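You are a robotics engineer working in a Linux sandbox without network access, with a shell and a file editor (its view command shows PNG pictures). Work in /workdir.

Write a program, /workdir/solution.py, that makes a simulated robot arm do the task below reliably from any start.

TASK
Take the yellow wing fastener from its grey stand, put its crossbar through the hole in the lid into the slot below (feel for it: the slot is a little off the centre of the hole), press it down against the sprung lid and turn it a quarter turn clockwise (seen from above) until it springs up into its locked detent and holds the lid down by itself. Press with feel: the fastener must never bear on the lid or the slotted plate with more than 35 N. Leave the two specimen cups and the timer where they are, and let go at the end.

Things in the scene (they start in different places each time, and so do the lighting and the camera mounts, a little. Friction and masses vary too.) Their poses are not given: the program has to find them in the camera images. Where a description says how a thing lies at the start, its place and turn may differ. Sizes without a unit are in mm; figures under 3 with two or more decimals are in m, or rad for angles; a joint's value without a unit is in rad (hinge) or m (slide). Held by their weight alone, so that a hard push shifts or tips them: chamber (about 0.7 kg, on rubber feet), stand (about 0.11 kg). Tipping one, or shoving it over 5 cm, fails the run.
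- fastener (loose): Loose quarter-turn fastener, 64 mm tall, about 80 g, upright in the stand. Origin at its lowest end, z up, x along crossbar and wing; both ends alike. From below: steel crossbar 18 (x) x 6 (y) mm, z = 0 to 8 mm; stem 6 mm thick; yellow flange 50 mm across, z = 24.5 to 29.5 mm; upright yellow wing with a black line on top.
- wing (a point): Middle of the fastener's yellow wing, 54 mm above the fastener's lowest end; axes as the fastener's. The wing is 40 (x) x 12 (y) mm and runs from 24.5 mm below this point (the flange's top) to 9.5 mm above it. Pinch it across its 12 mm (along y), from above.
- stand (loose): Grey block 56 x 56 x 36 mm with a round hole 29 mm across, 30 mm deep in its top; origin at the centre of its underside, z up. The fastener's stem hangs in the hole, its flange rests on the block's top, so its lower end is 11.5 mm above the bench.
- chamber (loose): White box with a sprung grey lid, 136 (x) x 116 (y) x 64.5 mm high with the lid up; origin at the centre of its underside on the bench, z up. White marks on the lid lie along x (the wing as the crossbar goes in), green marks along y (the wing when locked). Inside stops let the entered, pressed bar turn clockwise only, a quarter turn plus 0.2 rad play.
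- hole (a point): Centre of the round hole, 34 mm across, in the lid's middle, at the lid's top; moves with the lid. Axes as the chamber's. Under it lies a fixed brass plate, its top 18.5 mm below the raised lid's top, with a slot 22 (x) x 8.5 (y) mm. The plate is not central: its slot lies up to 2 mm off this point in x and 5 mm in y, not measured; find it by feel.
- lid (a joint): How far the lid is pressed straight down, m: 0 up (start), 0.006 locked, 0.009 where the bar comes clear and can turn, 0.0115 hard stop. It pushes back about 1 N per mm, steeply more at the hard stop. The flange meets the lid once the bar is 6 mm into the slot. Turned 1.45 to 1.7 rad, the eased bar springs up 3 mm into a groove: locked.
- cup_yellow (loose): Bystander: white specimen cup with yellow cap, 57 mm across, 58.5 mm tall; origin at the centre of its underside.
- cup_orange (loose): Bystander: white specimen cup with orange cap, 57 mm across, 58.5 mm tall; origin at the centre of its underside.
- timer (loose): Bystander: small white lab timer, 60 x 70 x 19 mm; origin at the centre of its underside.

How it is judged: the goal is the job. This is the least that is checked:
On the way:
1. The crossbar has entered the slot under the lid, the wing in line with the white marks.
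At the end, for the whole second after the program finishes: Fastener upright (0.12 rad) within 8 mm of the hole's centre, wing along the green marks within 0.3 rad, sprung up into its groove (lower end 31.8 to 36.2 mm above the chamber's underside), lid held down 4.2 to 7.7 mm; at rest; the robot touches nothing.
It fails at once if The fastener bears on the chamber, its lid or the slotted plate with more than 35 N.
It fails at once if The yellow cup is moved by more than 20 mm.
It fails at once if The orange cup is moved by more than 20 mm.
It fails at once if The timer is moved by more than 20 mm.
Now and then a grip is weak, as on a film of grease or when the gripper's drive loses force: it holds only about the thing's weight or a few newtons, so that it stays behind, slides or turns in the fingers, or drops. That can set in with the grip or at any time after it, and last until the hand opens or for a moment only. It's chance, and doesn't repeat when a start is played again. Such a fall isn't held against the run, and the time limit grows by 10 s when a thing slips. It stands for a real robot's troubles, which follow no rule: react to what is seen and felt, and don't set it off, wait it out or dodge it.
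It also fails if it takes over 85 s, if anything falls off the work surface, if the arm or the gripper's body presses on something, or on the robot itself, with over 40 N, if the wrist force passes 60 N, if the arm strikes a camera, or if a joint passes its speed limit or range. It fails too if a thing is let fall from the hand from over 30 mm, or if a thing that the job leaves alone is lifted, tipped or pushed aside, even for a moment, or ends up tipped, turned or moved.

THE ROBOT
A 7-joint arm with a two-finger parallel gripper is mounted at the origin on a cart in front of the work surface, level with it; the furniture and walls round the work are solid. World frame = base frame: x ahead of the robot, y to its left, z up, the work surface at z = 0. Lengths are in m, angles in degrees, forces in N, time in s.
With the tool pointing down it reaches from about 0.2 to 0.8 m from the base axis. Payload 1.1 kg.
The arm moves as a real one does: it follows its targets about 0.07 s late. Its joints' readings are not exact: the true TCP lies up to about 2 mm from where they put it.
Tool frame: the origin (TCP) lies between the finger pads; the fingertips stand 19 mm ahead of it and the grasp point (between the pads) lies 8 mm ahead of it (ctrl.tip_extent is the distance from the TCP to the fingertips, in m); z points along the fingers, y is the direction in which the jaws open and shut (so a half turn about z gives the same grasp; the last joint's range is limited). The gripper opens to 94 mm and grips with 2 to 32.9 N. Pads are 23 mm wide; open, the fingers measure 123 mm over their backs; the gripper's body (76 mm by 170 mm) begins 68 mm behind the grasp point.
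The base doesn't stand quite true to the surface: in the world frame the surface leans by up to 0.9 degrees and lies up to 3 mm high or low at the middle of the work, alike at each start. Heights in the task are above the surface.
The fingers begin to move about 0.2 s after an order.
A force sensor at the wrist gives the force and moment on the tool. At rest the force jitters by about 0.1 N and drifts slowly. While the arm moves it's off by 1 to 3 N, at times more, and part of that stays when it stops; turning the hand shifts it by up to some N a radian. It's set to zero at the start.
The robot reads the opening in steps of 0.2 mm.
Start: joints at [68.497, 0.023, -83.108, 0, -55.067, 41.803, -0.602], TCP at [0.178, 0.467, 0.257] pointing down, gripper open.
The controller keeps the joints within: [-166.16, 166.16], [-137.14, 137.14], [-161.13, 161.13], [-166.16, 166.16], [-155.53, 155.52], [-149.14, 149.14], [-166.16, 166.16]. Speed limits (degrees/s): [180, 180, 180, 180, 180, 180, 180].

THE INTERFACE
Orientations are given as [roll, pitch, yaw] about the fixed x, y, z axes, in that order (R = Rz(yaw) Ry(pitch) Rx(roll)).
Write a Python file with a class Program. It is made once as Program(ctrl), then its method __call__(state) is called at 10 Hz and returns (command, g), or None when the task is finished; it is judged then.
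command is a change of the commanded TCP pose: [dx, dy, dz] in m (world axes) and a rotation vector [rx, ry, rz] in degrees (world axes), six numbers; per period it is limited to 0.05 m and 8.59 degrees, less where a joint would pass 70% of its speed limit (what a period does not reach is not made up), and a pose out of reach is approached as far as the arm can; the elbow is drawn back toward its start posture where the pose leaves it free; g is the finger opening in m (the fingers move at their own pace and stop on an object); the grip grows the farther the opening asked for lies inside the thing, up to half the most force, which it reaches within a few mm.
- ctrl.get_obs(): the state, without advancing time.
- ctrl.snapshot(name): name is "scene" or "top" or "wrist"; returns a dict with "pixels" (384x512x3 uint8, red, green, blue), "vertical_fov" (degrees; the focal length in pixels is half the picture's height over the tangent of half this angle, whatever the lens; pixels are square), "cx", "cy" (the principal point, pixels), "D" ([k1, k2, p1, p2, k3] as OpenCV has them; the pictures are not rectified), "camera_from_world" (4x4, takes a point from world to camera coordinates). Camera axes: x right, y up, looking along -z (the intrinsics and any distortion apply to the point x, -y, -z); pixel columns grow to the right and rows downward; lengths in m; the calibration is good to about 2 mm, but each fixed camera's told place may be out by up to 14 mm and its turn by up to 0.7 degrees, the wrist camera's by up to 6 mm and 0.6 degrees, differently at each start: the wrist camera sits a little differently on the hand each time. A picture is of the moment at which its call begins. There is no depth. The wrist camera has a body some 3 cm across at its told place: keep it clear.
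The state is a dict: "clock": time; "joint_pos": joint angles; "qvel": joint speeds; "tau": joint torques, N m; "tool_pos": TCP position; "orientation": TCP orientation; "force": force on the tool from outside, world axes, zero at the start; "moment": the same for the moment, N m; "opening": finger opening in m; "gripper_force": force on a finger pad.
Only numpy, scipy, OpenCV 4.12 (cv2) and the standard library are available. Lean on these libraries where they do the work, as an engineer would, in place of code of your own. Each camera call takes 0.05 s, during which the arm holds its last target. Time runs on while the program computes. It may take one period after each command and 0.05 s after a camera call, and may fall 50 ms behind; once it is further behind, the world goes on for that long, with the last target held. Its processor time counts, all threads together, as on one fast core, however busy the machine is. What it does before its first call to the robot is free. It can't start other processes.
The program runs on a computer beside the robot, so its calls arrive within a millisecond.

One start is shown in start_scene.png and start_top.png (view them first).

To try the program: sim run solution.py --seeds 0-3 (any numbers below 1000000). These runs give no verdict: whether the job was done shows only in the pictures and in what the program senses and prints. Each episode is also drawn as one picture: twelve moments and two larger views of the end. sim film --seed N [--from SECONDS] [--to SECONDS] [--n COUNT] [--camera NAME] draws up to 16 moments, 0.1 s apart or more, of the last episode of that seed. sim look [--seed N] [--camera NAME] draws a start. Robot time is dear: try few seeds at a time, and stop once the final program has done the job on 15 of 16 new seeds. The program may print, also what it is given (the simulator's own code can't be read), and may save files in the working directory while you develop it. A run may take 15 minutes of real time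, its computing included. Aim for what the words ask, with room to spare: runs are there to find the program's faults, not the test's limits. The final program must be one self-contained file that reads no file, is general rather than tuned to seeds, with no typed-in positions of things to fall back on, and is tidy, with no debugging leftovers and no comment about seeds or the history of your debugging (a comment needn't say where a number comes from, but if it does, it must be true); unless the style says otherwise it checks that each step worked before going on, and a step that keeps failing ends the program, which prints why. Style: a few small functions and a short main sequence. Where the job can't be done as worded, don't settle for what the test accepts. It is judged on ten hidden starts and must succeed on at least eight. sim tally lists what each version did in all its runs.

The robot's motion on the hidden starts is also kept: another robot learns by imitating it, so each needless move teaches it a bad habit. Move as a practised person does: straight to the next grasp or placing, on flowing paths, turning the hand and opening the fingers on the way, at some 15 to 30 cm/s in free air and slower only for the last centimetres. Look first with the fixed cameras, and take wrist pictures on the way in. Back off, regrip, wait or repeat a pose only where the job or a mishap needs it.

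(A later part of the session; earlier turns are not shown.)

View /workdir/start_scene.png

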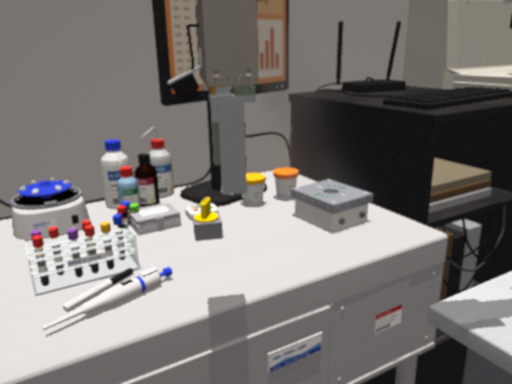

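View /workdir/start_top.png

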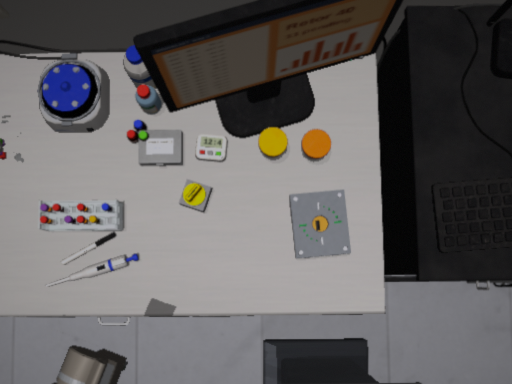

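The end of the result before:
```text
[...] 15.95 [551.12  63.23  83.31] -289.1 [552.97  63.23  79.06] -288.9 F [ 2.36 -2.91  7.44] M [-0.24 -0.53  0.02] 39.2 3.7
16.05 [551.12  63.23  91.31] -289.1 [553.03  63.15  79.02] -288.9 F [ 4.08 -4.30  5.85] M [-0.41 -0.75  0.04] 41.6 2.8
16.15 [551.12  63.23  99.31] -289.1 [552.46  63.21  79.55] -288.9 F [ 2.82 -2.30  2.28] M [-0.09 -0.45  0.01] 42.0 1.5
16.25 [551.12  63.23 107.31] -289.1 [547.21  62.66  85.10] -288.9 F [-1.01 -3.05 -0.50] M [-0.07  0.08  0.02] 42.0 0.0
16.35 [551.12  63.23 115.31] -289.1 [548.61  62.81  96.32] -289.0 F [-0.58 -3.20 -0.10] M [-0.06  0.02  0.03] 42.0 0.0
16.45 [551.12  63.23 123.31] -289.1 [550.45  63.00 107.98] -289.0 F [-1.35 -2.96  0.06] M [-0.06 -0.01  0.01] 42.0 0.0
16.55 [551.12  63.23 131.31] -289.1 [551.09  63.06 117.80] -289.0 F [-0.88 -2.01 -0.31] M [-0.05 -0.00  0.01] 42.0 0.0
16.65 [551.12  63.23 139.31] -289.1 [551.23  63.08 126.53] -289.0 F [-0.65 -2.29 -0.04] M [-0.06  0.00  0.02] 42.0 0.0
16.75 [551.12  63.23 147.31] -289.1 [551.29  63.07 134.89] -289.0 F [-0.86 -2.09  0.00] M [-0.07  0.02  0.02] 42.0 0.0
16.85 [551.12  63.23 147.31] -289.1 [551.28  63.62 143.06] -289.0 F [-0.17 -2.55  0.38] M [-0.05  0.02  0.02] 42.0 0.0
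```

View /workdir/pics/film_20_0.png

```bash
cd /workdir; python3 - <<'E'
import pickle,numpy as np
np.set_printoptions(precision=2,suppress=True,linewidth=200,floatmode='fixed')
log,shots=pickle.load(open('dev/r_63029.pkl','rb'))
for st,t,g in log:
    c=st['clock']
    if 2.5<c<4.3 or 5.8<c<6.8 or 10.9<c<12.4 or 13.9<c: print('%5.2f'%c,'%.1f %.1f'%(t[2]*1000,st['tool_pos'][2]*1000),st['joint_pos'],st['tau'])
E
```

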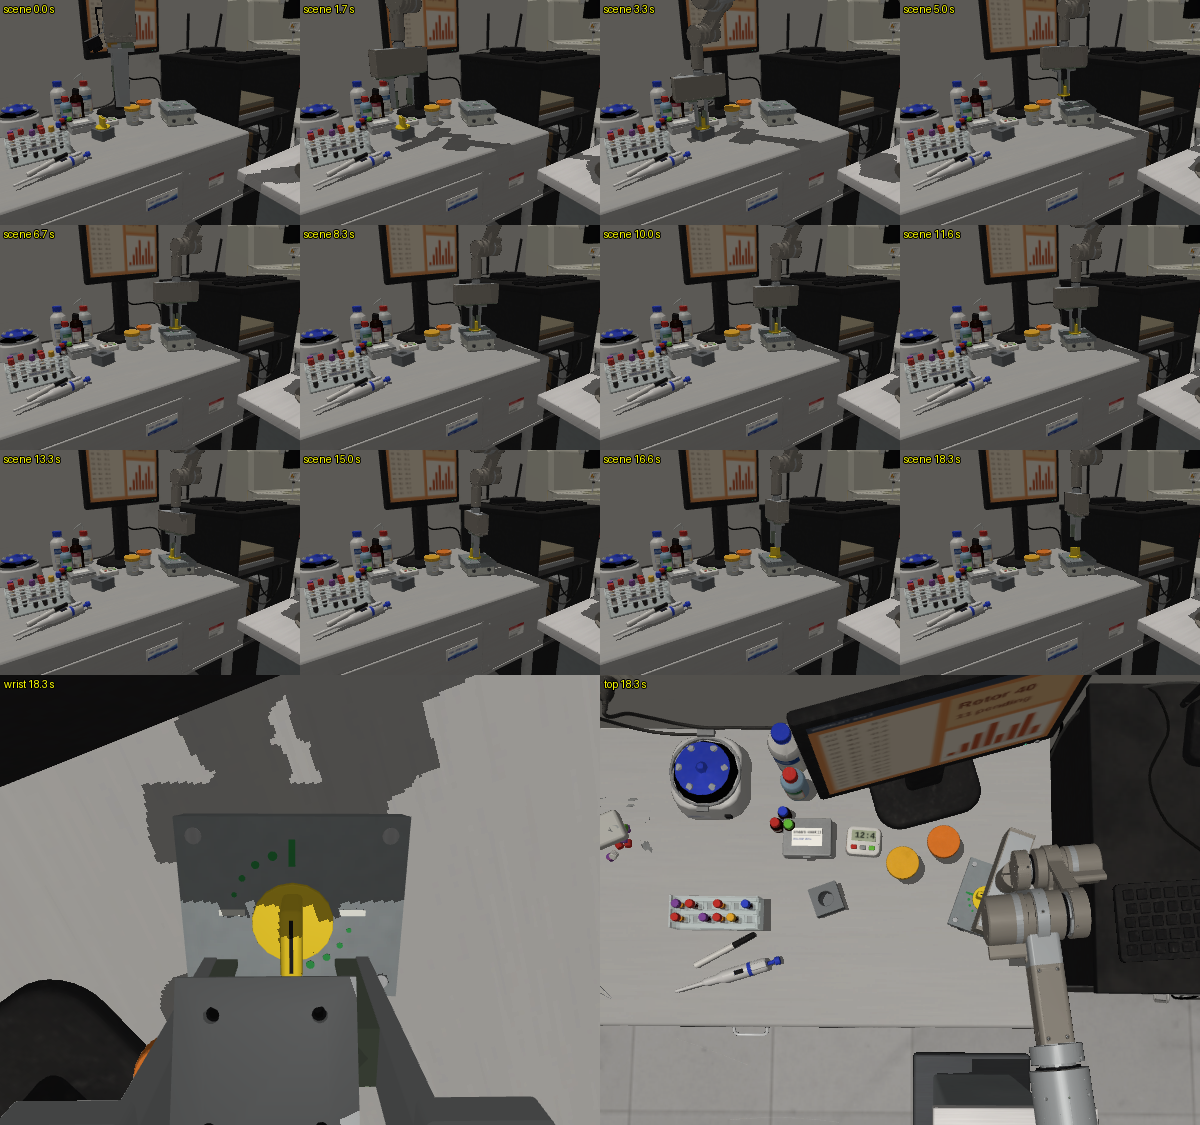

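```text
 2.55 59.8 70.1 [ 33.45  32.73 -68.50   0.01 -39.48  39.23  34.79] [ -6.79 -18.64  10.65  -0.62   2.80  -0.86   0.21]
 2.65 59.8 62.2 [ 33.45  33.12 -68.93   0.01 -39.24  38.78  34.79] [ -6.30 -20.28  11.02  -0.64   2.73  -0.84   0.21]
 2.75 59.8 60.5 [ 33.45  33.20 -69.03   0.00 -39.17  38.63  34.79] [ -5.85 -19.32  10.22  -0.65   2.65  -0.81   0.20]
 2.85 59.8 60.5 [ 33.45  33.20 -69.02   0.01 -39.16  38.60  34.79] [ -5.39 -20.18  10.33  -0.67   2.44  -0.81   0.20]
 2.95 59.8 60.5 [ 33.45  33.20 -69.03   0.00 -39.16  38.58  34.79] [ -4.91 -20.48  10.37  -0.67   2.23  -0.83   0.20]
 3.05 59.8 60.5 [ 33.45  33.20 -69.02   0.00 -39.17  38.58  34.79] [ -4.45 -20.70  10.44  -0.70   1.97  -0.86   0.19]
 3.15 59.8 60.5 [ 33.45  33.20 -69.02   0.00 -39.16  38.56  34.79] [ -3.98 -20.84  10.54  -0.71   1.68  -0.88   0.18]
 3.25 63.6 60.5 [ 33.45  33.20 -69.02   0.01 -39.16  38.56  34.79] [ -3.52 -20.94  10.70  -0.72   1.35  -1.01   0.20]
 3.35 74.3 60.5 [ 33.45  33.20 -69.02   0.01 -39.16  38.56  34.79] [ -3.07 -29.64  14.60  -0.72   0.13  -0.07   0.17]
 3.45 89.8 61.0 [ 33.45  33.14 -69.01   0.01 -39.39  38.84  34.79] [ -2.58 -46.24  25.51  -0.75  -0.02   0.88   0.18]
 3.55 107.0 70.9 [ 33.45  32.60 -68.49   0.01 -40.06  39.77  34.79] [ -2.11 -46.33  26.60  -0.77   0.40   0.75   0.17]
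 3.65 122.5 91.5 [ 33.45  31.60 -67.35   0.01 -40.65  40.84  34.79] [ -3.06 -40.64  23.30  -0.79   0.03   0.88   0.16]
 3.75 133.2 112.4 [ 33.44  30.47 -66.35   0.01 -41.31  41.88  34.79] [-11.81 -39.68  20.76  -0.80  -0.10   0.88   0.07]
 3.85 137.0 128.1 [ 33.09  29.22 -66.08   0.01 -42.01  42.53  34.79] [-12.96 -39.86  16.36  -0.82   0.17   0.75  -0.20]
 3.95 137.0 140.5 [ 32.26  27.86 -66.35   0.01 -42.60  42.65  34.62] [-12.88 -37.52   4.38  -0.85  -0.30  -0.57  -0.21]
 4.05 137.0 142.8 [ 31.06  26.40 -67.91   0.01 -43.14  42.11  34.38] [-12.93 -38.14   7.09  -0.86   0.01  -0.77  -0.20]
 4.15 137.0 140.5 [ 29.58  24.85 -70.05   0.01 -43.71  41.25  34.08] [-13.26 -40.53   9.20  -0.87   0.19  -0.89  -0.20]
 4.25 137.0 140.0 [ 27.85  23.09 -72.23   0.01 -44.28  40.30  33.67] [-13.80 -38.87   8.72  -0.85   0.09  -0.86  -0.21]
 5.85 101.1 102.8 [  5.97  13.56 -87.82   0.00 -46.33  32.34  25.11] [ -4.93 -12.78  10.79  -0.93   2.57  -0.84  -0.20]
 5.95 101.1 101.9 [  5.97  13.63 -87.84   0.00 -46.26  32.29  25.11] [ -4.21 -11.39  10.58  -0.95   2.46  -0.80  -0.20]
 6.05 101.1 102.0 [  5.97  13.63 -87.84   0.00 -46.24  32.29  25.11] [ -3.48 -11.03  10.80  -0.95   2.50  -0.79  -0.20]
 6.15 100.6 102.0 [  5.97  13.63 -87.84   0.01 -46.24  32.29  25.11] [ -2.77 -10.75  10.94  -0.97   2.50  -0.76  -0.22]
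 6.25 100.1 102.0 [  5.97  13.63 -87.84   0.00 -46.22  32.29  25.11] [-2.07 -9.36 10.43 -0.98  2.52 -0.85 -0.22]
 6.35 99.6 101.9 [  5.97  13.64 -87.84   0.01 -46.19  32.26  25.11] [-1.35 -9.54  9.62 -1.00  2.50 -0.81 -0.21]
 6.45 99.1 101.3 [  5.97  13.72 -87.84   0.00 -46.16  32.22  25.11] [ -0.63 -11.06   8.57  -1.02   2.53  -0.83  -0.20]
 6.55 98.6 100.3 [  5.97  13.76 -87.91   0.00 -46.13  32.19  25.11] [  0.08 -10.85   9.94  -1.03   2.52  -0.83  -0.21]
 6.65 98.1 99.5 [  5.97  13.79 -87.97   0.01 -46.11  32.16  25.11] [  0.80 -10.86   9.95  -1.03   2.51  -0.83  -0.20]
 6.75 97.6 99.1 [  5.97  13.81 -88.00   0.01 -46.08  32.12  25.11] [  1.52 -10.75   9.81  -1.06   2.49  -0.82  -0.22]
10.95 76.6 79.8 [  6.06  14.93 -89.15   0.00 -45.05  30.79  25.11] [ 4.05 -5.72  6.02 -1.43  2.92 -1.76 -0.20]
11.05 76.1 79.4 [  6.06  14.96 -89.17   0.00 -45.03  30.76  25.11] [ 4.06 -5.53  5.89 -1.44  2.94 -1.78 -0.19]
11.15 75.6 79.0 [  6.06  14.98 -89.20  -0.00 -45.01  30.73  25.11] [ 4.05 -5.35  5.77 -1.43  2.96 -1.82 -0.20]
11.25 75.1 79.0 [  6.06  14.99 -89.20   0.00 -45.00  30.74  25.11] [ 4.07 -4.09  5.03 -1.44  3.09 -2.07 -0.20]
11.35 75.1 78.9 [  6.06  15.00 -89.20   0.00 -45.00  30.74  25.11] [ 4.07 -3.36  4.46 -1.43  3.23 -2.31 -0.20]
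11.45 75.1 78.9 [  6.06  15.00 -89.19   0.00 -44.99  30.74  25.11] [ 4.07 -3.34  4.43 -1.44  3.28 -2.39 -0.20]
11.55 75.1 78.9 [  6.06  15.00 -89.20   0.00 -44.99  30.74  25.11] [ 4.04 -3.40  4.46 -1.43  3.28 -2.40 -0.20]
11.65 75.4 78.9 [  6.06  15.00 -89.20   0.00 -44.99  30.74  25.11] [ 4.07 -3.41  4.45 -1.44  3.28 -2.40 -0.20]
11.75 75.7 78.9 [  6.07  15.00 -89.20   0.00 -44.99  30.74  25.11] [ 4.07 -4.15  4.76 -1.44  3.22 -2.34 -0.21]
11.85 76.0 78.9 [  6.06  15.00 -89.20   0.00 -44.99  30.74  25.11] [ 4.07 -4.86  5.12 -1.43  3.10 -2.18 -0.21]
11.95 76.3 78.9 [  6.06  15.00 -89.20  -0.00 -44.99  30.74  25.11] [ 4.06 -5.52  5.45 -1.43  3.01 -2.05 -0.20]
12.05 76.3 78.9 [  6.07  15.00 -89.20  -0.00 -44.99  30.74  25.11] [ 4.06 -6.20  5.78 -1.44  2.92 -1.89 -0.19]
12.15 76.3 78.9 [  6.06  15.00 -89.19  -0.00 -44.99  30.73  25.24] [ 4.05 -6.13  5.81 -1.43  2.89 -1.83  0.23]
12.25 76.3 78.9 [  6.06  15.00 -89.19  -0.00 -44.94  30.72  26.46] [ 4.06 -6.09  5.80 -1.43  2.50 -1.68  0.28]
12.35 76.3 79.0 [  6.06  15.00 -89.20  -0.03 -44.91  30.67  28.96] [ 4.05 -6.08  5.78 -1.19  2.34 -1.47  0.31]
13.95 76.3 79.1 [  6.06  15.00 -89.20  -0.13 -44.85  30.63 114.84] [ 4.06 -6.11  5.74 -0.52  1.96 -1.13  0.32]
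14.05 76.3 79.0 [  6.06  15.00 -89.20  -0.13 -44.85  30.63 114.89] [ 4.06 -6.12  5.75 -0.53  1.96 -1.14  0.32]
14.15 76.8 79.1 [  6.06  15.00 -89.20  -0.13 -44.85  30.63 114.89] [ 4.05 -6.11  5.74 -0.54  1.96 -1.14  0.33]
14.25 77.3 79.1 [  6.06  15.00 -89.20  -0.13 -44.85  30.63 114.89] [ 4.06 -7.33  6.28 -0.52  1.85 -0.99  0.32]
14.35 77.8 79.1 [  6.06  15.00 -89.20  -0.13 -44.85  30.63 114.89] [ 4.05 -8.49  6.86 -0.53  1.68 -0.76  0.33]
14.45 78.3 79.1 [  6.06  15.00 -89.20  -0.13 -44.85  30.63 114.89] [ 4.05 -9.58  7.42 -0.54  1.51 -0.52  0.31]
14.55 78.8 79.1 [  6.06  15.00 -89.20  -0.13 -44.85  30.63 114.89] [  4.06 -10.67   7.99  -0.54   1.34  -0.28   0.32]
14.65 79.3 79.1 [  6.06  15.00 -89.20  -0.13 -44.85  30.63 114.89] [  4.05 -11.77   8.57  -0.54   1.18  -0.06   0.32]
14.75 79.8 79.1 [  6.06  15.00 -89.20  -0.13 -44.85  30.64 114.89] [  4.06 -12.84   9.14  -0.53   1.01   0.10   0.31]
14.85 80.3 79.1 [  6.06  15.00 -89.20  -0.13 -44.85  30.65 114.89] [  4.06 -13.93   9.71  -0.54   0.83   0.17   0.33]
14.95 80.8 79.1 [  6.06  15.00 -89.19  -0.13 -44.85  30.66 114.89] [  4.05 -15.01  10.29  -0.53   0.68   0.46   0.33]
15.05 81.3 79.1 [  6.06  15.00 -89.19  -0.13 -44.84  30.67 114.89] [  4.06 -16.09  10.86  -0.53   0.50   0.58   0.31]
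15.15 81.8 79.1 [  6.06  15.00 -89.19  -0.13 -44.84  30.68 114.89] [  4.05 -17.15  11.44  -0.55   0.34   0.69   0.32]
15.25 82.3 79.1 [  6.06  15.00 -89.19  -0.13 -44.84  30.69 114.89] [  4.04 -18.23  12.03  -0.53   0.18   0.83   0.32]
15.35 82.8 79.1 [  6.06  15.00 -89.19  -0.13 -44.83  30.70 114.89] [  4.05 -19.29  12.61  -0.53   0.01   0.98   0.32]
15.45 83.3 79.1 [  6.06  15.00 -89.19  -0.13 -44.83  30.71 114.91] [  4.06 -20.37  13.19  -0.53  -0.16   1.11   0.27]
15.55 83.3 79.1 [  6.06  15.00 -89.19  -0.13 -44.83  30.72 114.92] [  4.06 -21.42  13.78  -0.54  -0.34   1.27   0.27]
15.65 83.3 79.1 [  6.06  15.00 -89.19  -0.13 -44.83  30.73 114.92] [  4.06 -21.33  13.81  -0.53  -0.39   1.30   0.27]
15.75 83.3 79.2 [  6.06  15.00 -89.19  -0.13 -44.83  30.73 114.92] [  4.06 -21.26  13.78  -0.53  -0.37   1.33   0.25]
15.85 83.3 79.0 [  6.06  15.01 -89.20  -0.13 -44.82  30.74 114.95] [  4.05 -21.25  13.78  -0.54  -0.39   1.11   0.20]
15.95 83.3 79.1 [  6.06  15.00 -89.20  -0.13 -44.83  30.75 114.95] [  4.05 -21.25  13.78  -0.54  -0.38   1.10   0.20]
16.05 91.3 79.0 [  6.06  15.01 -89.20  -0.13 -44.82  30.74 114.95] [  4.06 -21.27  13.77  -0.53  -0.37   1.10   0.20]
16.15 99.3 79.5 [  6.06  14.97 -89.17  -0.12 -44.85  30.89 114.95] [  4.03 -33.80  20.41  -0.51  -1.78   1.79   0.22]
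16.25 107.3 85.1 [  6.06  14.59 -88.85  -0.12 -45.58  31.76 115.00] [  3.71 -34.92  24.21  -0.16   0.34   0.55   0.21]
16.35 115.3 96.3 [  6.06  13.95 -88.18  -0.12 -46.04  32.35 115.04] [  3.38 -31.53  22.09   0.19  -0.21   0.84   0.20]
16.45 123.3 108.0 [  6.07  13.33 -87.45  -0.12 -46.45  32.97 115.06] [  3.06 -30.24  21.54   0.54  -0.20   0.82   0.21]
16.55 131.3 117.8 [  6.07  12.81 -86.82  -0.12 -46.85  33.58 115.08] [  2.74 -30.43  21.89   0.90  -0.15   0.80   0.21]
16.65 139.3 126.5 [  6.07  12.38 -86.22  -0.12 -47.23  34.19 115.09] [  2.40 -30.65  22.16   1.25  -0.10   0.80   0.20]
16.75 147.3 134.9 [  6.06  12.00 -85.63  -0.12 -47.58  34.80 115.10] [  2.08 -30.66  22.27   1.61  -0.08   0.80   0.21]
16.85 147.3 143.1 [  6.06  11.65 -85.02  -0.04 -47.93  35.41 115.10] [  1.75 -30.59  22.34   1.10  -0.06   0.80   0.21]
```

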